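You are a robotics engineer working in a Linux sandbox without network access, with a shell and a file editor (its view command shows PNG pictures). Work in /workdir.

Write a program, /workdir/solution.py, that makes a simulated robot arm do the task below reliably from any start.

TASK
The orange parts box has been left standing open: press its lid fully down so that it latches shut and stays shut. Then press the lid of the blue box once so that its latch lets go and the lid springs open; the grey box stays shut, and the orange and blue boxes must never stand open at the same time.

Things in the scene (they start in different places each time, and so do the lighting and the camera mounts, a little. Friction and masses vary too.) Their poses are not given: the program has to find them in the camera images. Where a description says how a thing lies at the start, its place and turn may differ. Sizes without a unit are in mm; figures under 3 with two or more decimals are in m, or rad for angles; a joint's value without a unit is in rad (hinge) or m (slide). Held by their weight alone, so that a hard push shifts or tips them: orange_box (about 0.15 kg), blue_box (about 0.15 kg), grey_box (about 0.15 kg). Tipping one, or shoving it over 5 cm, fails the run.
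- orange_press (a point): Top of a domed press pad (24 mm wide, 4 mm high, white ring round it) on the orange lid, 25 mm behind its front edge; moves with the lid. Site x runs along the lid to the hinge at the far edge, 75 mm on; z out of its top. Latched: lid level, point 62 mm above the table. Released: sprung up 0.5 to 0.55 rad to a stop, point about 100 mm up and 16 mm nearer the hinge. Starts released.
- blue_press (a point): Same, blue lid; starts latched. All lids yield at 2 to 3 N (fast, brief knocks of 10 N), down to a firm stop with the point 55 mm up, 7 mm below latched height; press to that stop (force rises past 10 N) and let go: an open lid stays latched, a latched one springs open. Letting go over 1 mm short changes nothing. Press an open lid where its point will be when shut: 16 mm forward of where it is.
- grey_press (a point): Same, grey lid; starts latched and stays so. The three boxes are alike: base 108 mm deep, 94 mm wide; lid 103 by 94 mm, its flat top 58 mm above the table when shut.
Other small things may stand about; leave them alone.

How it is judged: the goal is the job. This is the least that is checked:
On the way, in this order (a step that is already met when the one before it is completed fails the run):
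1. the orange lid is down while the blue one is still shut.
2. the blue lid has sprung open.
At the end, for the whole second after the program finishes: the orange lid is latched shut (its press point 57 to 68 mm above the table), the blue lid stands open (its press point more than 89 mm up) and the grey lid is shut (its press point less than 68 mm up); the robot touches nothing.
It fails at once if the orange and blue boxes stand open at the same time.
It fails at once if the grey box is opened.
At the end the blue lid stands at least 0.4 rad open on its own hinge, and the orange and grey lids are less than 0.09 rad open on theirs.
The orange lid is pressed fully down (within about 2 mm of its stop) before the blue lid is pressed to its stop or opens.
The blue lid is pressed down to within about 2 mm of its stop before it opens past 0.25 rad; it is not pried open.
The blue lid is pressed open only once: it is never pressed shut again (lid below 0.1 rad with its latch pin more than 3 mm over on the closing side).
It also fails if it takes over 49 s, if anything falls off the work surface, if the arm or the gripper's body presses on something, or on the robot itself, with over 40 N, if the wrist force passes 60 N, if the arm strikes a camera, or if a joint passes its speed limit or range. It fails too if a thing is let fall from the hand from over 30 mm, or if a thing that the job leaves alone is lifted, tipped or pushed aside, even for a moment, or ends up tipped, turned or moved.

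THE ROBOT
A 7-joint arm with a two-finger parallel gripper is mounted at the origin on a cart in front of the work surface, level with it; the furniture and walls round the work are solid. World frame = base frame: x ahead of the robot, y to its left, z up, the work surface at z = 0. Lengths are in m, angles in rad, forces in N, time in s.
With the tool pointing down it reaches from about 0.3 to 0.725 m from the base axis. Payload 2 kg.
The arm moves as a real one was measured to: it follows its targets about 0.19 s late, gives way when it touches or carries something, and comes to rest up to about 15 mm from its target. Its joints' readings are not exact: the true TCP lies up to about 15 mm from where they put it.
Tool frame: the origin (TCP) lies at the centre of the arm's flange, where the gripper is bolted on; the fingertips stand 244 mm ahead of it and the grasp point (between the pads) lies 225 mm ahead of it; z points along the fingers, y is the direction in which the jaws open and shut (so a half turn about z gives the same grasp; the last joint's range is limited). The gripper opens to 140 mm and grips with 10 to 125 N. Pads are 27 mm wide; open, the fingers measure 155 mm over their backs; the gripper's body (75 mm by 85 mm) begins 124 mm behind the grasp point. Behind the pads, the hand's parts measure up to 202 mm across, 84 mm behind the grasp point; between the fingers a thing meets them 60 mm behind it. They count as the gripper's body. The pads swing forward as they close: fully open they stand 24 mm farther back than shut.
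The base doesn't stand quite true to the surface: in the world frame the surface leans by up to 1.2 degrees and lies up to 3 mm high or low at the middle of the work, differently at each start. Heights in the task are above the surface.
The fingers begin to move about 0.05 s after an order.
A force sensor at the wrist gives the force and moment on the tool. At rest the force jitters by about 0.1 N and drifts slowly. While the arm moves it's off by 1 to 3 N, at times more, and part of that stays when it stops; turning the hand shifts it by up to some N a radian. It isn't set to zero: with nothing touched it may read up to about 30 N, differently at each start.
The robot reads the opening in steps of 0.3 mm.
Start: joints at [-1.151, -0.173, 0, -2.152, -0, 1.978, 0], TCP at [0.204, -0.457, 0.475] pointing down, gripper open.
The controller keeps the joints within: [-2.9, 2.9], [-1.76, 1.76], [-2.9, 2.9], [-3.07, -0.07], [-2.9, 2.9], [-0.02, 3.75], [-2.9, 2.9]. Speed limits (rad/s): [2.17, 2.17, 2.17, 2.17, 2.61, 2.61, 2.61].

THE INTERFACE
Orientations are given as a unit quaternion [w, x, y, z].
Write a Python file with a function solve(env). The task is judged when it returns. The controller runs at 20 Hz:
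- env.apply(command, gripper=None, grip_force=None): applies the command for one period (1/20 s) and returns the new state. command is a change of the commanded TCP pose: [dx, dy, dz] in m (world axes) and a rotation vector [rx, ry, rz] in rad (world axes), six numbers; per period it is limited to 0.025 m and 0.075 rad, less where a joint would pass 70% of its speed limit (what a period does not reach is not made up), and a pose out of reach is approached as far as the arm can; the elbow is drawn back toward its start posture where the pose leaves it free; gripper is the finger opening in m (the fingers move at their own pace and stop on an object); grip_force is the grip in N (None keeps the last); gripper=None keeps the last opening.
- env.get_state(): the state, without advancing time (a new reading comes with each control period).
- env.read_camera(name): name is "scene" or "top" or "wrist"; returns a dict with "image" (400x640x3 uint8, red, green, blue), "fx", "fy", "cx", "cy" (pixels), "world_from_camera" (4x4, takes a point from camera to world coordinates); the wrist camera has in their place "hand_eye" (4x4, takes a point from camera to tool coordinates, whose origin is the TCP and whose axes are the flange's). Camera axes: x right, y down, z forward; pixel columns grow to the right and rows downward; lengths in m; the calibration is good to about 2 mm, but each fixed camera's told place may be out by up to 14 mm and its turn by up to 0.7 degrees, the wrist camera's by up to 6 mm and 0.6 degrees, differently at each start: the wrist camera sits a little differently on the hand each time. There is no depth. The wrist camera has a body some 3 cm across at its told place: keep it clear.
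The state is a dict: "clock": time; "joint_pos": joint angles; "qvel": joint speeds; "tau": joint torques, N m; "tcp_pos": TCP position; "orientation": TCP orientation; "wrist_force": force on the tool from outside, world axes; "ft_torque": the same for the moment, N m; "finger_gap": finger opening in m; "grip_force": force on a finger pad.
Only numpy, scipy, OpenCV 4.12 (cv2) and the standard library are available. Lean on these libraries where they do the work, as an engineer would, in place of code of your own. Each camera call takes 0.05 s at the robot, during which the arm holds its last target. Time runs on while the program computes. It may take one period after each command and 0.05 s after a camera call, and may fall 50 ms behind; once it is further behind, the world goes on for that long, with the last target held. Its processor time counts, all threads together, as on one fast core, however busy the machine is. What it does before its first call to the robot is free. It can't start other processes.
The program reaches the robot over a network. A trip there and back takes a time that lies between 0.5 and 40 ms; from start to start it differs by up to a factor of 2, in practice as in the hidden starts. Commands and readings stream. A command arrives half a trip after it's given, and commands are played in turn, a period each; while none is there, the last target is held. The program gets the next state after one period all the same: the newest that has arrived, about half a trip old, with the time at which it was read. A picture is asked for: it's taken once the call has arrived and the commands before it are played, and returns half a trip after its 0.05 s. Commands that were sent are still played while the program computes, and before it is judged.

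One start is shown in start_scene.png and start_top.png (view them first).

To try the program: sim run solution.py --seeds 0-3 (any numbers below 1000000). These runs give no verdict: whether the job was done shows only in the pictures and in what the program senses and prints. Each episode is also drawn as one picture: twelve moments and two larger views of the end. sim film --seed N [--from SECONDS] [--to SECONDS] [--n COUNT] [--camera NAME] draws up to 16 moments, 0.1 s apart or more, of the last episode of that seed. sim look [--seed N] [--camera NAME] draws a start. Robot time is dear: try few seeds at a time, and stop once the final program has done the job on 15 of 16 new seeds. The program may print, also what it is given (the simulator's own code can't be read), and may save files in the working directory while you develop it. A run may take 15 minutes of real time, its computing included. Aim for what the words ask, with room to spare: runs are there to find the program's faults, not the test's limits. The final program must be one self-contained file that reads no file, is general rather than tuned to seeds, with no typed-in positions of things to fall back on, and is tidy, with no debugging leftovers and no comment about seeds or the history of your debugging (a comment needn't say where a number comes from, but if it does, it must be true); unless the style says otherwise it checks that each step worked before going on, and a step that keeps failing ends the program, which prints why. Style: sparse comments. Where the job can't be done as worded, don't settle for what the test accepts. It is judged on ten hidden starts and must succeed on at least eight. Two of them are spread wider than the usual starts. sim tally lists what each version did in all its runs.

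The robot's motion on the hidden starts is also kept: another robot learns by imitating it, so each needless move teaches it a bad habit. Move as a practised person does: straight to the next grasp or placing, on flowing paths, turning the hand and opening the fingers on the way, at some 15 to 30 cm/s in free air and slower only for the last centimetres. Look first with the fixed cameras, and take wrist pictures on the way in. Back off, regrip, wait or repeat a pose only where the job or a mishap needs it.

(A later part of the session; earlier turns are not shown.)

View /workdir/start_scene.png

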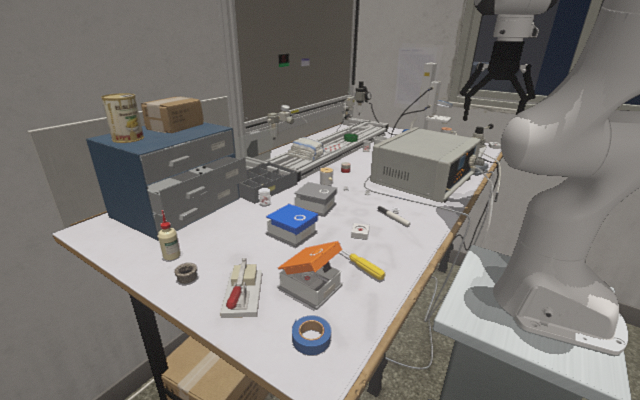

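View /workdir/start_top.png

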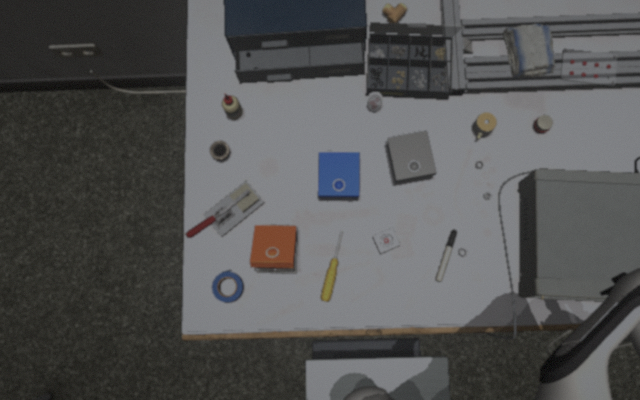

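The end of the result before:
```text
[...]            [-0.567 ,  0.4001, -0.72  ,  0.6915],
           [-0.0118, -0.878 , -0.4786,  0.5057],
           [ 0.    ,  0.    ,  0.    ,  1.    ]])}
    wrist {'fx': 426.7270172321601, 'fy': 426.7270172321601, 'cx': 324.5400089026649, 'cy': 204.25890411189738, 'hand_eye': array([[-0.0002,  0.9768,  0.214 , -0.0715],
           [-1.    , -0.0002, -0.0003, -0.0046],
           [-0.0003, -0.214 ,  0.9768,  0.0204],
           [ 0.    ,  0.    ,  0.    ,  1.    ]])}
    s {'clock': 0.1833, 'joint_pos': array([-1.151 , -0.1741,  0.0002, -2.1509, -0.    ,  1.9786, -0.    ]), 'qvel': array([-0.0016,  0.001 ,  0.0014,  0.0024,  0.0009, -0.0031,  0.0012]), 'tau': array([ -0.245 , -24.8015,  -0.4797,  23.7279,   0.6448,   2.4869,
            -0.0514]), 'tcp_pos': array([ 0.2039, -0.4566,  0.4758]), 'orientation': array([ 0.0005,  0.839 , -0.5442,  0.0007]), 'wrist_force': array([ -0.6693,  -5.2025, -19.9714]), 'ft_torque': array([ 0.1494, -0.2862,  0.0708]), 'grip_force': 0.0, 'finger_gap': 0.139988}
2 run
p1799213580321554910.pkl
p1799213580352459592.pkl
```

```bash
cd /workdir; cat > v.py <<'E'
import pickle,glob,cv2,numpy as np
out=[]
for f in sorted(glob.glob('d/p*.pkl')):
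    d=pickle.load(open(f,'rb'))
    out.append(np.hstack([cv2.resize(d['top']['image'][100:260,230:450],None,fx=4,fy=4,interpolation=cv2.INTER_NEAREST),cv2.resize(d['scene']['image'][130:290,210:430],None,fx=4,fy=4,interpolation=cv2.INTER_NEAREST)]))
cv2.imwrite('m.png',np.vstack(out)[...,::-1])
E
python3 v.py
```

View /workdir/m.png

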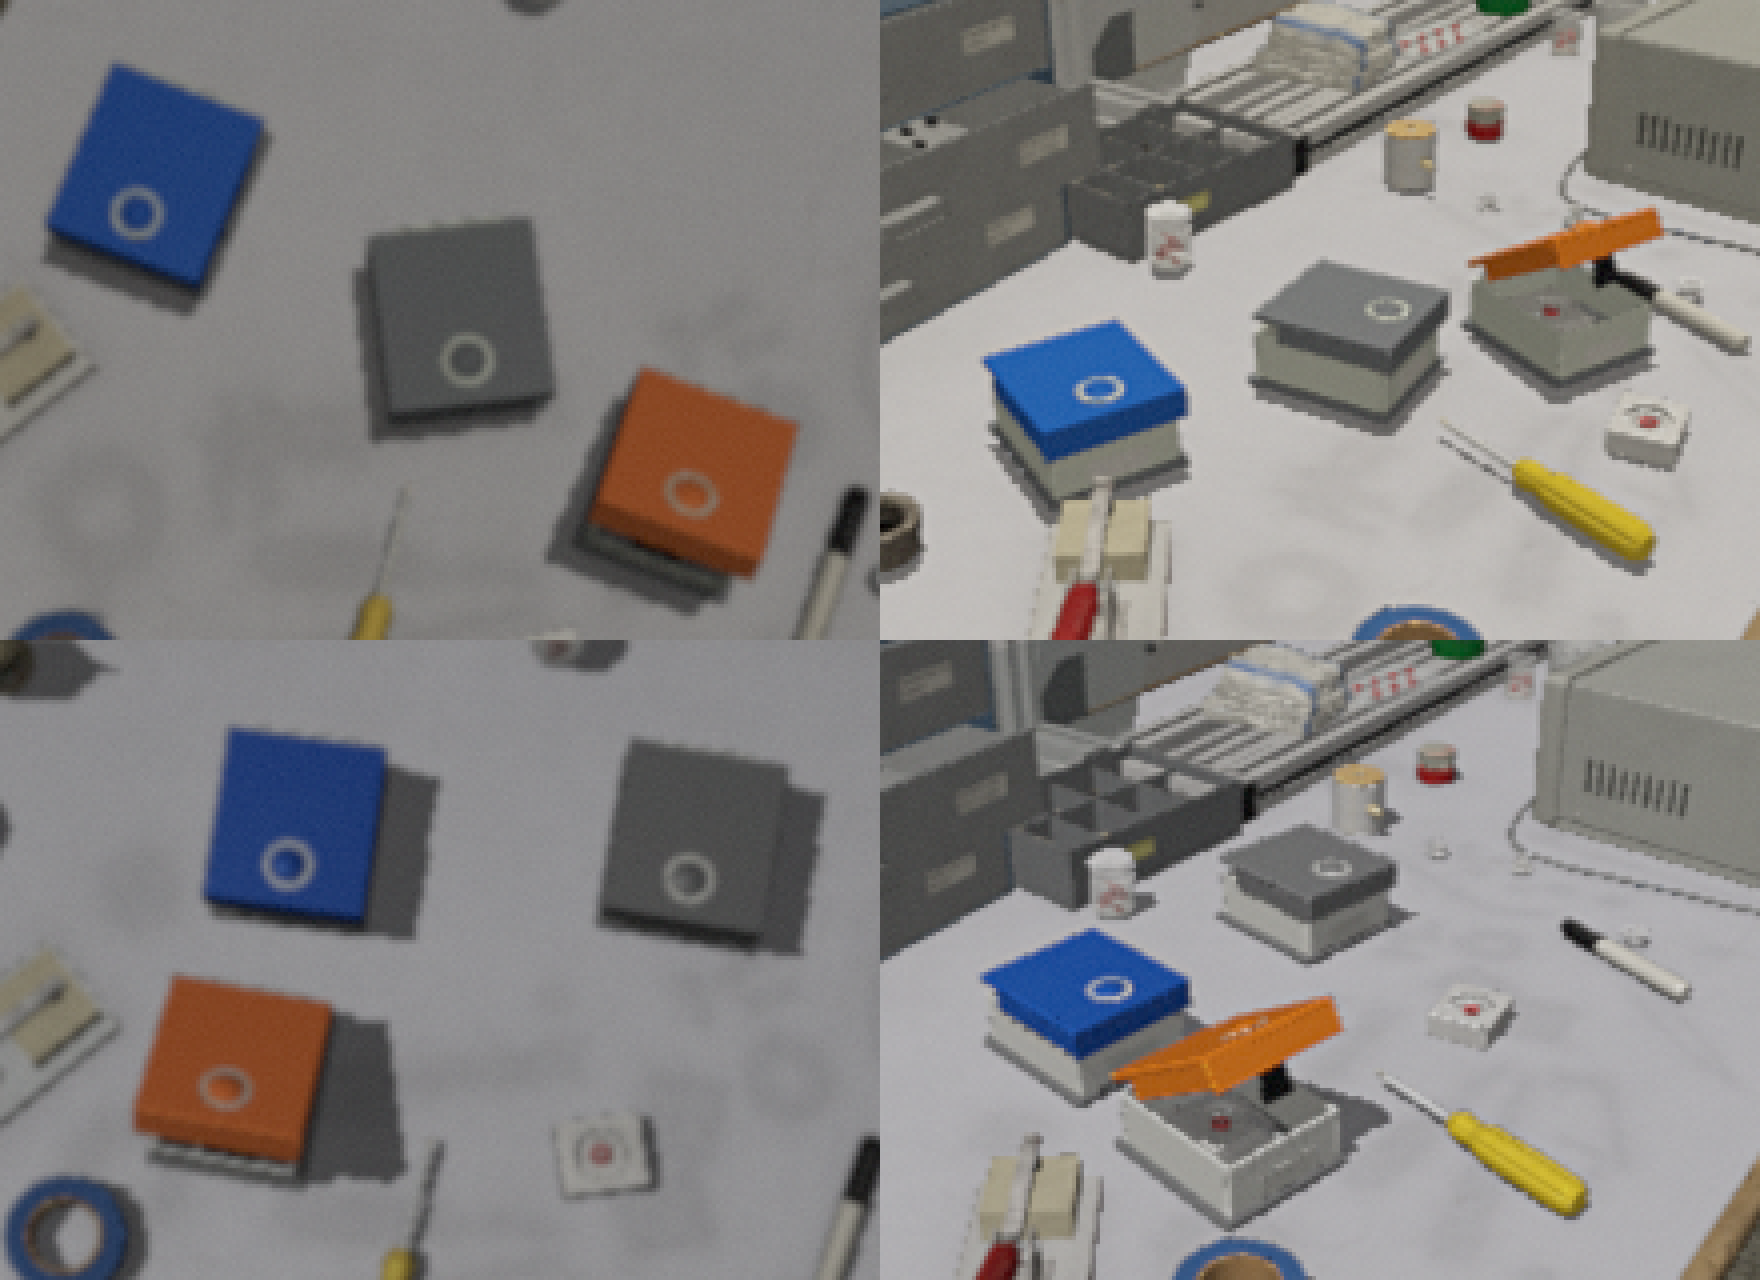

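```bash
cd /workdir; cat > c.py <<'E'
import pickle,glob,cv2,numpy as np
np.set_printoptions(precision=3,suppress=True,linewidth=200)
for f in sorted(glob.glob('d/p*.pkl')):
    d=pickle.load(open(f,'rb'))
    h=cv2.cvtColor(d['top']['image'],cv2.COLOR_RGB2HSV)
    pts={'blue':(268,135),'or':(405,210),'tape':(232,268),'cab':(300,12),'yel':(319,272),'red':(185,217)} if 'd0' not in dir() else {'blue':(305,135),'or':(290,198),'tape':(234,248)}
    if 'd0' not in dir(): d0=d; print(h[153,255:274,1]); print(h[223,393:412,1])
    for k,(u,v) in pts.items(): print(k,h[v,u],d['top']['image'][v,u])
def ray(c,u,v):
    T=c['world_from_camera'];r=T[:3,:3]@[(u-c['cx'])/c['fx'],(v-c['cy'])/c['fy'],1];return T[:3,3],r/np.linalg.norm(r)
def tri(a,b):
    t=np.linalg.lstsq(np.c_[a[1],-b[1]],b[0]-a[0],rcond=None)[0];return a[0]+t[0]*a[1],b[0]+t[1]*b[1]
print('instrument corner',tri(ray(d0['top'],527,163),ray(d0['scene'],388,147)))
print('instrument corner',tri(ray(d0['top'],523,290),ray(d0['scene'],468,170)))
E
python3 c.py
```

```text
[187 170  90  39  49 117 177 211 183 186 190 200 167  89  37  68 135 177 182]
[187 182 159 117  92 122 166 186 194 190 185 184 189 157 112 101 141 181 185]
blue [109 182 118] [ 34  64 118]
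or [ 10 192 137] [137  69  34]
tape [107 144  87] [38 59 87]
cab [103  54  57] [45 52 57]
yel [ 23 157 145] [145 123  56]
red [  0 177  91] [91 28 28]
blue [111 186 114] [ 31  57 114]
or [ 10 190 134] [134  68  34]
tape [108 146  96] [41 63 96]
instrument corner (array([ 0.537, -0.338,  0.103]), array([ 0.544, -0.336,  0.104]))
instrument corner (array([ 0.265, -0.315,  0.096]), array([ 0.272, -0.313,  0.096]))
```

```bash
cd /workdir; cat > probe2.py <<'E'
import pickle,time,numpy as np,cv2
from scipy.spatial.transform import Rotation as Rot
def rings(cam,h0,h1,z):
    hsv=cv2.cvtColor(cam['image'],cv2.COLOR_RGB2HSV)
    m=cv2.inRange(hsv,(h0,155,40),(h1,255,255))
    n,lab,st,ce=cv2.connectedComponentsWithStats(m)
    k=1+np.argmax(st[1:,4]); b=(lab==k).astype(np.uint8)
    cs,_=cv2.findContours(b,cv2.RETR_CCOMP,cv2.CHAIN_APPROX_NONE); cs=sorted(cs,key=cv2.contourArea)
    def bp(p):
        T=cam['world_from_camera'];r=T[:3,:3]@[(p[0]-cam['cx'])/cam['fx'],(p[1]-cam['cy'])/cam['fy'],1];return T[:3,3]+r*(z-T[2,3])/r[2]
    r=bp(cs[-2][:,0].mean(0)); c=bp(cv2.minAreaRect(cs[-1])[0])
    return r,np.arctan2(*(c-r)[1::-1])
def solve(env):
    log=[];pics=[]
    top=env.read_camera('top');scene=env.read_camera('scene')
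    o,oy=rings(top,5,17,.096);b,by=rings(top,102,120,.058)
    o[:2]-=.014*np.array([np.cos(oy),np.sin(oy)])
    print(o,oy,b,by)
    s=env.get_state()
    R=Rot.from_quat(s['orientation'],scalar_first=True).as_matrix()
    p=np.r_[s['tcp_pos']-[0,0,.244],np.arctan2(R[1,0],R[0,0])]
    def step(q):
        d=q-p;p[:]=q
        s=env.apply([*d[:3],0,0,d[3]],gripper=0.,grip_force=40);log.append((p.copy(),s));return s
    def pic(tag):
        a=env.get_state();c=env.read_camera('wrist');pics.append((tag,a,env.get_state(),c,len(log)))
    def move(g,T,at=()):
        a=p.copy();n=int(T*20)
        for i in range(1,n+1):
            u=i/n;step(a+(g-a)*(3*u*u-2*u**3))
            if i in at: pic('moving')
    def hold(n):
        for i in range(n): step(p.copy())
    def press():
        f0=env.get_state()['wrist_force'][2]
        while p[2]>0.01:
            s=step(p-[0,0,.0015,0])
            if s['wrist_force'][2]-f0>12:break
        hold(12)
    move(np.r_[o[:2],.22,oy],3,(36,44,52));hold(10);pic('o22')
    move(np.r_[o[:2],.18,oy],.5);hold(8);pic('o18')
    move(np.r_[o[:2],.14,oy],.5);hold(8);pic('o14')
    press()
    move(np.r_[o[:2],.15,oy],.8,(12,));hold(8);pic('oshut')
    move(np.r_[b[:2],.15,by],1.2,(8,14,20));hold(8);pic('b15')
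    move(np.r_[b[:2],.09,by],.6);hold(8);pic('b09')
    press()
    move(np.r_[b[:2],.17,by],.8,(16,));hold(4);pic('bopen');hold(10);pic('bopen')
    pickle.dump(dict(top=top,scene=scene,log=log,pics=pics,end=env.read_camera('scene')),open(f'/workdir/d/q{time.time_ns()}.pkl','wb'))
E
sim run probe2.py --seeds 1; python3 -c "
import pickle,glob,cv2,numpy as np
d=pickle.load(open(sorted(glob.glob('d/q*'))[-1],'rb'))
ims=[p[3]['image'] for p in d['pics']]; print([p[0] for p in d['pics']])
while len(ims)%3: ims.append(ims[0]*0)
cv2.imwrite('m.png',np.vstack([np.hstack(ims[i:i+3]) for i in range(0,len(ims),3)])[...,::-1])"
```

View /workdir/m.png

```text
seed 1: ran (20.86 s)
  peaks (forces smoothed over 0.04 s; joint_speed as a share of its limit): {'wrist_N': 16.22, 'joint_speed': 0.42}
  printed:
    [ 0.39852593 -0.06139182  0.096     ] -0.21389635270466517 [0.58000952 0.23632339 0.058     ] -0.4677837408420889
seed 1 drawn, picture: /workdir/pics/film_3_1.png
1 run
['moving', 'moving', 'moving', 'o22', 'o18', 'o14', 'moving', 'oshut', 'moving', 'moving', 'moving', 'b15', 'b09', 'moving', 'bopen', 'bopen']
```

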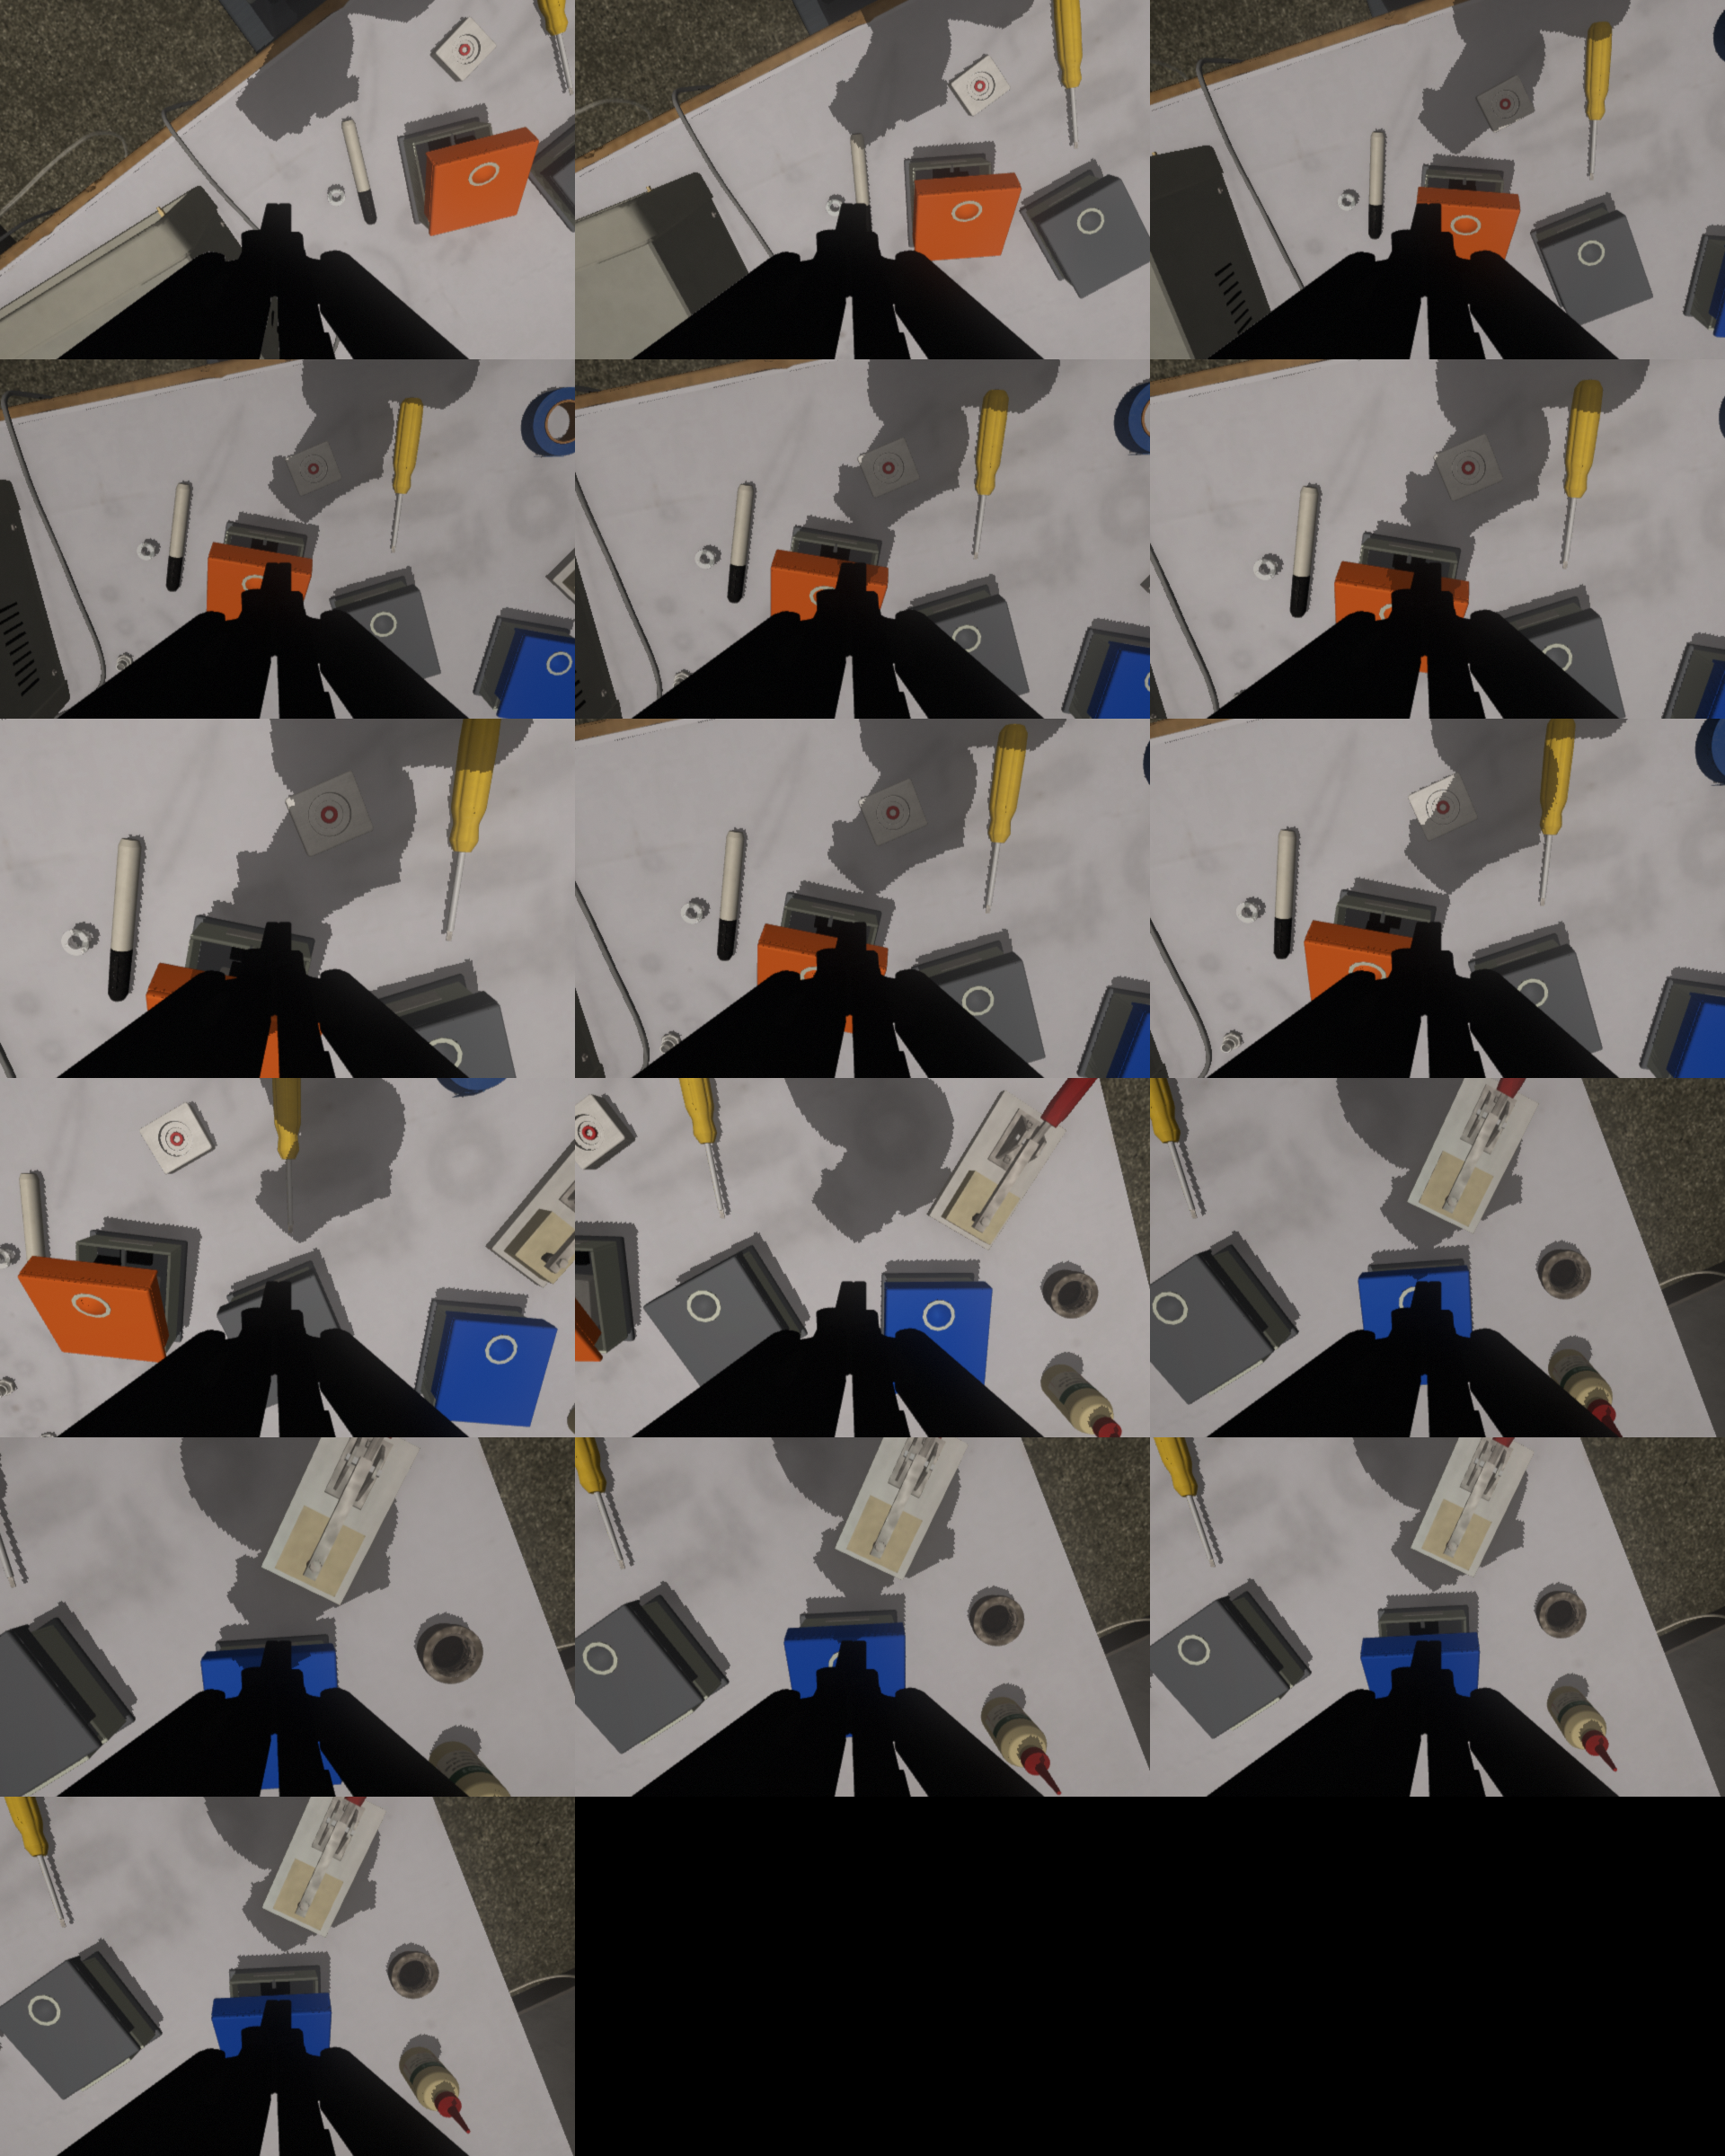

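```bash
cd /workdir; cat > l.py <<'E'
import pickle,glob,numpy as np
from scipy.spatial.transform import Rotation as Rot
np.set_printoptions(precision=1,suppress=True,linewidth=200)
d=pickle.load(open(sorted(glob.glob('d/q*'))[-1],'rb'))
f0=d['log'][0][1]['wrist_force']
for i,(p,s) in enumerate(d['log']):
    R=Rot.from_quat(s['orientation'],scalar_first=True).as_matrix();tip=s['tcp_pos']+R[:,2]*.244
    if i%3==0 or abs(s['wrist_force'][2]-f0[2])>5: print(i,round(s['clock'],3),p[:3]*1e3,(tip-p[:3])*1e3,(s['tcp_pos']-p[:3]-[0,0,.244])*1e3,round(tip[2]*1e3,1),s['wrist_force']-f0,round(s['finger_gap'],3))
for t,a,b,c,n in d['pics']:print(t,n,a['clock'],b['clock'],list(c))
E
python3 l.py
```

View /workdir/pics/film_3_1.png

```text
0 0.175 [ 204.  -456.3  231.8] [ 0.  -0.7  0. ] [-0.2 -0.3  0. ] 231.8 [0. 0. 0.] 0.14
3 0.325 [ 206.3 -451.6  231.7] [-2.2 -5.4  0.2] [-2.3 -5.   0.2] 231.8 [-0.2  0.1 -0.1] 0.107
6 0.475 [ 211.2 -441.7  231.4] [ -5.1 -14.3   0.4] [ -5.1 -13.8   0.4] 231.8 [-0.1  0.4  0.4] 0.07
9 0.625 [ 218.3 -427.3  231. ] [ -6.7 -23.9  -0.4] [ -6.1 -23.9  -0.4] 230.5 [-0.1  0.3 -0.2] 0.032
12 0.775 [ 227.3 -409.   230.4] [ -8.1 -31.   -1.5] [ -6.5 -31.7  -1.5] 229.0 [ 0.1  0.4 -1.7] 0.0
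15 0.925 [ 238.  -387.3  229.8] [ -9.8 -36.4  -1.3] [ -7.2 -37.   -1.3] 228.5 [-0.9  0.3 -0.9] 0.0
18 1.075 [ 250.1 -362.8  229. ] [-11.8 -40.8  -0.6] [ -8.  -40.7  -0.6] 228.4 [-0.9  0.8  0.6] 0.0
21 1.225 [ 263.2 -336.2  228.2] [-12.6 -43.8  -0.1] [ -8.5 -43.3  -0.1] 228.1 [-0.7  0.4  0.4] 0.0
24 1.375 [ 277.1 -308.   227.4] [-12.8 -45.8   0.1] [ -8.8 -44.9   0.1] 227.5 [1.4 1.5 1. ] 0.0
27 1.525 [ 291.5 -278.7  226.5] [-12.5 -47.1   0.2] [ -8.8 -45.7   0.1] 226.7 [0.8 0.7 0.6] 0.0
30 1.675 [ 306.1 -249.1  225.6] [-11.8 -47.5   0.2] [ -8.7 -45.5   0.1] 225.8 [-1.1  1.6  0.3] 0.0
33 1.825 [ 320.5 -219.7  224.7] [-10.9 -47.1   0.1] [ -8.5 -44.4   0.1] 224.9 [1.3 2.1 2. ] 0.0
36 2.042 [ 334.6 -191.1  223.9] [ -3.7 -33.   -0.2] [ -2.2 -29.4  -0.3] 223.7 [0.8 2.8 0.5] 0.0
39 2.192 [ 348.1 -163.9  223.1] [ -7.8 -39.3   0.2] [ -6.8 -35.2   0.2] 223.3 [ 1.8  2.7 -0.7] 0.0
42 2.342 [ 360.5 -138.6  222.3] [ -9.2 -41.8   0.2] [ -8.7 -38.    0.2] 222.5 [0.7 2.  0.6] 0.0
45 2.55 [ 371.7 -115.9  221.6] [ -4.4 -29.   -0.4] [ -3.8 -25.4  -0.4] 221.3 [ 1.4  3.1 -0.7] 0.0
48 2.7 [381.3 -96.4 221. ] [ -7.6 -30.9  -0.3] [ -7.  -27.3  -0.3] 220.8 [0.9 0.5 1. ] 0.0
51 2.85 [389.1 -80.6 220.6] [ -9.5 -28.   -0.3] [ -8.9 -24.3  -0.3] 220.3 [1.6 1.6 0.1] 0.0
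54 3.067 [394.7 -69.2 220.2] [ -9.6 -17.5  -0.4] [ -8.8 -13.5  -0.5] 219.8 [ 0.3  2.2 -0. ] 0.0
57 3.217 [397.9 -62.7 220. ] [ -9.9 -14.9  -0.4] [ -9.1 -11.2  -0.4] 219.6 [ 1.5  2.1 -0.3] 0.0
60 3.367 [398.5 -61.4 220. ] [-7.2 -7.6 -0.6] [-6.1 -4.4 -0.7] 219.4 [ 0.3  2.2 -0.3] 0.0
63 3.517 [398.5 -61.4 220. ] [-5.3 -2.2 -1. ] [-3.9 -0.1 -1. ] 219.0 [ 0.4  2.5 -0. ] 0.0
66 3.667 [398.5 -61.4 220. ] [-4.7 -0.4 -1.1] [-3.5 -0.  -1.1] 218.9 [ 0.9  2.3 -0.4] 0.0
69 3.817 [398.5 -61.4 220. ] [-4.5  0.7 -1.1] [-3.6 -0.6 -1.1] 218.9 [ 1.4  2.2 -0.6] 0.0
72 4.025 [398.5 -61.4 211.4] [-4.4  2.1  7.5] [-3.6 -0.5  7.5] 218.9 [0.3 2.1 0. ] 0.0
75 4.175 [398.5 -61.4 194.1] [-2.6  2.3 22.6] [-2.2 -0.4 22.6] 216.7 [1.  2.  1.1] 0.0
78 4.325 [398.5 -61.4 181.1] [ 0.4  1.8 23.7] [ 0.  -0.8 23.7] 204.9 [1.2 1.8 0.6] 0.0
81 4.475 [398.5 -61.4 180. ] [-0.2  1.8  8.3] [ 0.8 -1.2  8.3] 188.3 [ 1.   1.8 -0.4] 0.0
84 4.625 [398.5 -61.4 180. ] [-1.6  2.2  0.7] [ 1.1 -1.4  0.7] 180.7 [ 1.4  1.7 -0.3] 0.0
87 4.775 [398.5 -61.4 180. ] [-1.5  2.3  0.7] [ 1.2 -1.3  0.6] 180.7 [0.8 2.  0.6] 0.0
90 4.992 [398.5 -61.4 171.4] [-1.2  2.5  9.7] [ 1.2 -1.1  9.7] 181.1 [0.7 1.6 0.5] 0.0
93 5.142 [398.5 -61.4 154.1] [ 0.3  2.1 24.1] [ 1.3 -1.1 24. ] 178.2 [1.4 1.7 1.8] 0.0
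96 5.292 [398.5 -61.4 141.1] [ 1.   1.6 23.8] [ 0.9 -1.2 23.8] 164.9 [0.3 1.1 0.3] 0.0
99 5.442 [398.5 -61.4 140. ] [-0.5  1.7  8.3] [ 0.5 -1.2  8.3] 148.3 [ 1.2  1.8 -1. ] 0.0
102 5.592 [398.5 -61.4 140. ] [-1.9  2.1  0.9] [ 0.9 -1.3  0.8] 140.9 [ 1.1  2.2 -0.5] 0.0
105 5.742 [398.5 -61.4 140. ] [-1.6  2.1  0.5] [ 1.1 -1.4  0.5] 140.5 [0.5 2.1 0.1] 0.0
108 5.958 [398.5 -61.4 135.5] [-1.4  2.2  5.2] [ 1.1 -1.3  5.2] 140.7 [0.5 1.9 0. ] 0.0
111 6.108 [398.5 -61.4 131. ] [-0.5  2.   9. ] [ 1.3 -1.3  9. ] 140.0 [0.7 2.4 0.5] 0.0
114 6.258 [398.5 -61.4 126.5] [-0.4  1.9  9.8] [ 1.1 -1.3  9.8] 136.3 [0.7 2.5 0.6] 0.0
117 6.408 [398.5 -61.4 122. ] [-0.6  1.9  9.4] [ 1.  -1.3  9.3] 131.4 [0.8 2.3 0.7] 0.0
120 6.558 [398.5 -61.4 117.5] [-0.6  1.8  9. ] [ 1.1 -1.3  9. ] 126.5 [1.2 2.4 0.2] 0.0
123 6.708 [398.5 -61.4 113. ] [-0.6  1.8  9. ] [ 1.2 -1.4  9. ] 122.0 [0.1 1.1 1.1] 0.0
126 6.858 [398.5 -61.4 108.5] [-0.5  1.8  9.1] [ 1.2 -1.4  9. ] 117.6 [ 1.2  2.9 -0. ] 0.0
129 7.008 [398.5 -61.4 104. ] [-0.5  1.8  9.1] [ 1.2 -1.4  9.1] 113.1 [0.9 1.8 0.2] 0.0
132 7.158 [398.5 -61.4  99.5] [-0.5  1.7  9.1] [ 1.2 -1.4  9.1] 108.6 [ 0.5  2.7 -0.1] 0.0
135 7.308 [398.5 -61.4  95. ] [-1.1  2.1  9.8] [ 1.1 -1.2  9.7] 104.8 [-0.3  2.   1.9] -0.0
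138 7.458 [398.5 -61.4  90.5] [-1.1  2.4 10.7] [ 0.9 -0.9 10.7] 101.2 [0.2 2.2 2.4] -0.0
141 7.608 [398.5 -61.4  86. ] [-1.   2.5 11. ] [ 0.8 -0.8 11. ] 97.0 [-0.   2.5  1.3] -0.0
144 7.758 [398.5 -61.4  81.5] [-1.1  2.5 10.9] [ 0.8 -0.8 10.8] 92.4 [0.5 1.4 2.7] -0.0
147 7.908 [398.5 -61.4  77. ] [-1.1  2.4 10.7] [ 0.8 -0.8 10.7] 87.7 [0.2 2.1 1.9] -0.0
150 8.058 [398.5 -61.4  72.5] [-1.   2.4 10.7] [ 0.8 -0.8 10.6] 83.2 [-0.3  3.3  1.8] -0.0
153 8.208 [398.5 -61.4  68. ] [-1.   2.4 10.6] [ 0.9 -0.9 10.6] 78.6 [0.3 3.1 1. ] -0.0
156 8.358 [398.5 -61.4  63.5] [-1.   2.3 10.6] [ 0.9 -0.9 10.6] 74.1 [-0.1  2.   1.5] -0.0
159 8.508 [398.5 -61.4  59. ] [-1.   2.2 10.5] [ 0.9 -0.9 10.5] 69.5 [0.4 2.1 1.3] -0.0
162 8.658 [398.5 -61.4  54.5] [-1.1  2.1 10.2] [ 0.8 -1.  10.2] 64.7 [-0.3  2.4  0.9] -0.0
165 8.808 [398.5 -61.4  50. ] [-1.1  2.  10.2] [ 0.9 -1.1 10.1] 60.2 [0.6 2.3 1.3] -0.0
168 8.958 [398.5 -61.4  45.5] [-1.1  2.  10.1] [ 0.9 -1.1 10.1] 55.6 [-0.   2.3  0.4] -0.0
171 9.108 [398.5 -61.4  41. ] [-0.4  1.5  9.6] [ 1.1 -1.4  9.6] 50.6 [0.9 1.3 0.1] -0.0
174 9.258 [398.5 -61.4  36.5] [-0.2  1.3  9.2] [ 1.4 -1.6  9.2] 45.7 [1.2 2.2 0.5] -0.0
177 9.408 [398.5 -61.4  32. ] [-0.1  1.3  9.1] [ 1.5 -1.7  9.1] 41.1 [ 0.7  2.4 -0.2] -0.0
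180 9.558 [398.5 -61.4  27.5] [-0.   1.3  9.1] [ 1.6 -1.6  9.1] 36.6 [1.3 2.4 0.6] -0.0
183 9.708 [398.5 -61.4  23. ] [0.  1.2 9.2] [ 1.6 -1.6  9.1] 32.2 [1.2 2.3 0.7] -0.0
186 9.858 [398.5 -61.4  18.5] [0.  1.2 9.2] [ 1.6 -1.6  9.2] 27.7 [1.  1.7 0.3] -0.0
189 10.008 [398.5 -61.4  14. ] [0.1 1.2 9.2] [ 1.6 -1.7  9.2] 23.2 [ 1.   1.9 -0. ] -0.0
192 10.158 [398.5 -61.4   9.5] [0.1 1.1 9.2] [ 1.6 -1.7  9.2] 18.7 [0.8 1.7 0.9] -0.0
195 10.308 [398.5 -61.4   9.5] [-0.3  1.3  4.8] [ 1.5 -1.6  4.8] 14.3 [ 1.6  1.5 -0.1] -0.0
198 10.458 [398.5 -61.4   9.5] [-0.6  1.3  2.3] [ 1.6 -1.7  2.3] 11.8 [1.1 2.  0.3] -0.0
201 10.608 [398.5 -61.4   9.5] [-0.7  1.3  2. ] [ 1.6 -1.7  1.9] 11.5 [1.3 2.2 0.2] -0.0
204 10.758 [398.5 -61.4   9.5] [-0.6  1.3  2. ] [ 1.6 -1.7  1.9] 11.5 [1.  2.1 0.2] -0.0
207 10.908 [398.5 -61.4  22.5] [ -0.6   1.3 -11. ] [  1.6  -1.6 -11. ] 11.5 [1.4 2.1 0.3] -0.0
210 11.058 [398.5 -61.4  54. ] [  1.    1.1 -40.3] [  2.1  -1.7 -40.4] 13.6 [-0.3  2.2 -0.7] -0.0
213 11.208 [398.5 -61.4  92.9] [  2.7   1.  -62.2] [  4.5  -1.9 -62.2] 30.7 [ 0.5  1.8 -0.8] 0.0
216 11.358 [398.5 -61.4 128. ] [  6.2   0.7 -60.6] [  8.6  -2.4 -60.6] 67.4 [ 2.1  2.7 -0.4] -0.0
219 11.567 [398.5 -61.4 148.4] [ 10.    0.2 -27.4] [  8.1  -2.1 -27.4] 121.0 [0.8 1.4 1. ] -0.0
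222 11.717 [398.5 -61.4 150. ] [ 8.2  0.5 -8.7] [ 4.7 -1.5 -8.8] 141.3 [1.  0.6 1.5] -0.0
225 11.867 [398.5 -61.4 150. ] [ 7.7  0.6 -2.2] [ 3.  -1.2 -2.3] 147.8 [0.4 1.7 0.9] -0.0
228 12.017 [398.5 -61.4 150. ] [ 7.4  0.7 -2.2] [ 2.9 -1.3 -2.2] 147.8 [1.1 1.5 0.3] -0.0
231 12.233 [406.3 -48.6 150. ] [ -0.4 -11.9  -2.2] [ -4.9 -13.9  -2.2] 147.8 [0.6 1.5 0.3] -0.0
234 12.383 [426.9 -14.9 150. ] [-19.4 -39.8  -1.9] [-23.9 -41.5  -1.9] 148.1 [ 0.4 -0.  -0.6] 0.0
237 12.6 [455.9  32.8 150. ] [-27.6 -48.9   2.4] [-33.2 -46.4   2.3] 152.4 [1.  3.3 1.6] -0.0
240 12.75 [489.3  87.5 150. ] [-41.7 -68.7   3.6] [-47.7 -64.6   3.5] 153.6 [-1.2 -0.9  1.7] 0.0
243 12.958 [522.6 142.1 150. ] [-35.1 -55.6   6.9] [-43.9 -54.3   6.8] 156.9 [2.6 4.1 3.1] -0.0
246 13.108 [551.7 189.8 150. ] [-39.4 -55.9   5.7] [-47.8 -58.3   5.5] 155.7 [0.5 3.8 1.1] 0.0
249 13.325 [572.2 223.5 150. ] [-24.7 -30.1   5.7] [-31.7 -33.9   5.6] 155.7 [ 2.7  4.4 -0. ] -0.0
252 13.475 [580.  236.3 150. ] [-16.2 -15.3   2.5] [-21.3 -20.1   2.4] 152.5 [0.1 1.1 0.3] 0.0
255 13.625 [580.  236.3 150. ] [-5.6  0.2 -0.3] [-9.2 -5.3 -0.4] 149.7 [1.8 2.2 0.1] -0.0
258 13.775 [580.  236.3 150. ] [-0.7  3.6 -2.2] [-3.5 -1.9 -2.2] 147.8 [ 1.6  1.8 -0.3] 0.0
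261 13.992 [580.  236.3 148.8] [ 1.7  1.  -0.7] [-1.4 -3.4 -0.7] 148.2 [1.3 1.4 0.1] 0.0
264 14.142 [580.  236.3 134.4] [ 1.9  0.7 13.5] [-1.3 -3.3 13.4] 147.9 [0.6 1.6 0.5] 0.0
267 14.292 [580.  236.3 112.6] [ 0.3 -0.2 29.6] [-0.9 -3.  29.6] 142.1 [0.7 2.1 1.8] -0.0
270 14.442 [580.  236.3  94.4] [-1.5 -0.8 30.8] [ 0.1 -2.7 30.8] 125.3 [ 0.4  2.2 -0.6] -0.0
273 14.592 [580.  236.3  90. ] [-2.1 -0.6 13.1] [ 1.  -2.6 13. ] 103.1 [ 0.8  1.9 -1.4] 0.0
276 14.742 [580.  236.3  90. ] [-2.9 -1.  -0.2] [ 1.7 -2.4 -0.3] 89.8 [ 1.   1.  -0.4] 0.0
279 14.892 [580.  236.3  90. ] [-2.5 -1.3 -1.8] [ 2.  -2.2 -1.8] 88.2 [ 1.2  1.4 -0.1] -0.0
282 15.108 [580.  236.3  87. ] [-2.  -1.7  1. ] [ 1.9 -1.7  0.9] 88.0 [0.8 1.1 0.1] -0.0
285 15.258 [580.  236.3  82.5] [-1.4 -2.   5.4] [ 2.1 -1.7  5.4] 87.9 [ 0.9  1.6 -0.3] 0.0
288 15.408 [580.  236.3  78. ] [-0.7 -2.6  8.9] [ 2.1 -1.9  8.9] 86.9 [1.2 1.3 0.5] -0.0
291 15.558 [580.  236.3  73.5] [-0.7 -3.1  9.8] [ 1.8 -2.   9.8] 83.3 [0.8 1.1 0.2] -0.0
294 15.708 [580.  236.3  69. ] [-0.8 -3.4  9.3] [ 1.6 -2.   9.3] 78.3 [ 0.2  1.4 -0.3] 0.0
297 15.858 [580.  236.3  64.5] [-0.7 -3.7  8.8] [ 1.7 -2.   8.8] 73.3 [ 0.2  1.5 -0.1] -0.0
300 16.008 [580.  236.3  60. ] [-0.5 -4.   8.8] [ 1.7 -2.   8.8] 68.8 [0.8 0.7 0.3] -0.0
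303 16.158 [580.  236.3  55.5] [-0.4 -4.3  8.9] [ 1.8 -1.9  8.9] 64.4 [0.7 1.8 0.2] 0.0
306 16.308 [580.  236.3  51. ] [-0.2 -4.5  8.9] [ 1.7 -1.9  8.9] 59.9 [1.  2.1 0.1] 0.0
309 16.458 [580.  236.3  46.5] [-0.4 -4.5 10.1] [ 1.6 -1.6 10.1] 56.6 [0.2 1.5 1.5] -0.0
312 16.608 [580.  236.3  42. ] [-0.5 -4.4 11.7] [ 1.2 -1.3 11.7] 53.7 [0.3 1.5 2.1] -0.0
315 16.758 [580.  236.3  37.5] [-0.5 -4.4 12.6] [ 1.1 -1.2 12.6] 50.1 [-0.6  1.5  4.9] 0.0
316 16.808 [580.  236.3  36. ] [-0.5 -4.4 13.7] [ 1.1 -1.1 13.6] 49.7 [-1.8  1.   7.8] 0.0
317 16.858 [580.  236.3  34.5] [-0.5 -4.3 15.2] [ 1.  -1.1 15.2] 49.7 [-1.3  1.   7.7] 0.0
318 16.908 [580.  236.3  33. ] [-0.5 -4.3 16.7] [ 1.  -1.  16.6] 49.7 [-1.5  0.8  7.9] 0.0
319 16.958 [580.  236.3  31.5] [-0.5 -4.3 18.1] [ 1.  -1.  18.1] 49.6 [-1.5  0.8  8.3] 0.0
320 17.008 [580.  236.3  30. ] [-0.5 -4.3 19.6] [ 1.  -1.  19.6] 49.6 [-1.8  0.8  8.7] 0.0
321 17.058 [580.  236.3  28.5] [-0.5 -4.3 21. ] [ 1. -1. 21.] 49.5 [-2.1  0.6  9.9] 0.0
322 17.108 [580.  236.3  27. ] [-0.5 -4.3 22.4] [ 0.9 -0.9 22.3] 49.4 [-2.4  0.6 10.9] 0.0
323 17.158 [580.  236.3  25.5] [-0.5 -4.3 23.8] [ 0.9 -0.9 23.8] 49.3 [-2.5  0.8 11.8] 0.0
324 17.208 [580.  236.3  24. ] [-0.5 -4.3 25.2] [ 0.8 -0.9 25.2] 49.2 [-3.   0.9 12.5] 0.0
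325 17.258 [580.  236.3  24. ] [-0.5 -4.3 25.1] [ 0.8 -0.9 25.1] 49.1 [-3.3  0.3 13.4] 0.0
326 17.308 [580.  236.3  24. ] [-0.5 -4.3 25. ] [ 0.7 -0.8 25. ] 49.0 [-3.2  0.5 14.1] 0.0
327 17.358 [580.  236.3  24. ] [-0.5 -4.2 25. ] [ 0.7 -0.8 24.9] 49.0 [-3.2  0.3 14.6] 0.0
328 17.408 [580.  236.3  24. ] [-0.5 -4.3 25. ] [ 0.7 -0.8 24.9] 49.0 [-3.5  0.4 14.5] 0.0
329 17.458 [580.  236.3  24. ] [-0.5 -4.2 24.9] [ 0.7 -0.8 24.9] 48.9 [-3.3  0.3 15. ] 0.0
330 17.508 [580.  236.3  24. ] [-0.5 -4.2 24.9] [ 0.7 -0.8 24.9] 48.9 [-3.4  0.4 14.6] 0.0
331 17.558 [580.  236.3  24. ] [-0.5 -4.2 24.9] [ 0.7 -0.7 24.9] 48.9 [-3.6  0.3 15. ] 0.0
332 17.608 [580.  236.3  24. ] [-0.5 -4.2 24.9] [ 0.7 -0.7 24.9] 48.9 [-3.7  0.4 15.3] 0.0
333 17.658 [580.  236.3  24. ] [-0.5 -4.2 24.9] [ 0.7 -0.7 24.9] 48.9 [-3.6  0.3 15. ] 0.0
334 17.708 [580.  236.3  24. ] [-0.5 -4.2 24.9] [ 0.7 -0.7 24.9] 48.9 [-3.5  0.4 15.2] 0.0
335 17.758 [580.  236.3  24. ] [-0.5 -4.2 24.9] [ 0.7 -0.7 24.8] 48.9 [-3.5  0.4 15.4] 0.0
336 17.808 [580.  236.3  24. ] [-0.5 -4.2 24.9] [ 0.7 -0.7 24.8] 48.9 [-3.6  0.4 15.7] 0.0
337 17.858 [580.  236.3  25.6] [-0.5 -4.2 23.2] [ 0.7 -0.7 23.2] 48.9 [-3.4  0.5 15.8] 0.0
338 17.908 [580.  236.3  30.3] [-0.5 -4.2 18.6] [ 0.7 -0.7 18.5] 48.8 [-3.4  0.4 15.9] 0.0
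339 17.958 [580.  236.3  37.5] [-0.4 -4.2 11.5] [ 0.7 -0.7 11.4] 48.9 [-3.5  0.5 14.6] 0.0
340 18.008 [580.  236.3  46.8] [-0.3 -4.2  2.4] [ 0.7 -0.7  2.3] 49.2 [-3.1  0.7 11.9] 0.0
341 18.058 [580.  236.3  57.9] [-0.1 -4.1 -8.2] [ 0.7 -0.7 -8.2] 49.6 [-1.6  1.3  8.3] 0.0
342 18.108 [580.  236.3  70.2] [  0.1  -3.9 -19.9] [  0.8  -0.7 -19.9] 50.3 [0.1 1.6 3.2] 0.0
345 18.258 [580.  236.3 110.6] [  3.  -3. -53.] [  1.8  -0.6 -53. ] 57.6 [ 1.3  1.8 -0.5] -0.0
348 18.408 [580.  236.3 147.2] [  6.5  -3.1 -60.5] [  4.4  -0.4 -60.5] 86.7 [ 2.8  0.3 -1.3] -0.0
351 18.558 [580.  236.3 168.4] [  8.5  -2.9 -38.8] [  5.1  -0.3 -38.9] 129.5 [0.2 0.9 1.4] -0.0
354 18.775 [580.  236.3 170. ] [ 8.3 -2.4  0.4] [ 2.  -0.8  0.3] 170.4 [-0.1  2.1  2.5] -0.0
357 18.983 [580.  236.3 170. ] [ 7.6 -2.6  1.9] [ 1.4 -0.8  1.8] 171.9 [0.7 1.3 0.1] -0.0
360 19.133 [580.  236.3 170. ] [ 7.4 -3.   0.7] [ 1.6 -1.   0.7] 170.7 [1.  0.8 0. ] -0.0
363 19.283 [580.  236.3 170. ] [ 7.4 -3.1  0.6] [ 1.7 -1.   0.5] 170.6 [0.8 1.1 0.2] -0.0
366 19.433 [580.  236.3 170. ] [ 7.4 -3.1  0.5] [ 1.7 -1.   0.5] 170.5 [0.9 1.1 0.3] -0.0
moving 36 1.925 1.9917 ['image', 'fx', 'fy', 'cx', 'cy', 'hand_eye']
moving 44 2.3917 2.45 ['image', 'fx', 'fy', 'cx', 'cy', 'hand_eye']
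moving 52 2.85 2.9167 ['image', 'fx', 'fy', 'cx', 'cy', 'hand_eye']
o22 70 3.8167 3.875 ['image', 'fx', 'fy', 'cx', 'cy', 'hand_eye']
o18 88 4.775 4.8417 ['image', 'fx', 'fy', 'cx', 'cy', 'hand_eye']
o14 106 5.7417 5.8083 ['image', 'fx', 'fy', 'cx', 'cy', 'hand_eye']
moving 217 11.3583 11.4167 ['image', 'fx', 'fy', 'cx', 'cy', 'hand_eye']
oshut 229 12.0167 12.0833 ['image', 'fx', 'fy', 'cx', 'cy', 'hand_eye']
moving 237 12.4833 12.55 ['image', 'fx', 'fy', 'cx', 'cy', 'hand_eye']
moving 243 12.85 12.9083 ['image', 'fx', 'fy', 'cx', 'cy', 'hand_eye']
moving 249 13.2083 13.275 ['image', 'fx', 'fy', 'cx', 'cy', 'hand_eye']
b15 261 13.875 13.9417 ['image', 'fx', 'fy', 'cx', 'cy', 'hand_eye']
b09 281 14.9417 15.0083 ['image', 'fx', 'fy', 'cx', 'cy', 'hand_eye']
moving 353 18.6083 18.675 ['image', 'fx', 'fy', 'cx', 'cy', 'hand_eye']
bopen 357 18.875 18.9333 ['image', 'fx', 'fy', 'cx', 'cy', 'hand_eye']
bopen 367 19.4333 19.5 ['image', 'fx', 'fy', 'cx', 'cy', 'hand_eye']
```

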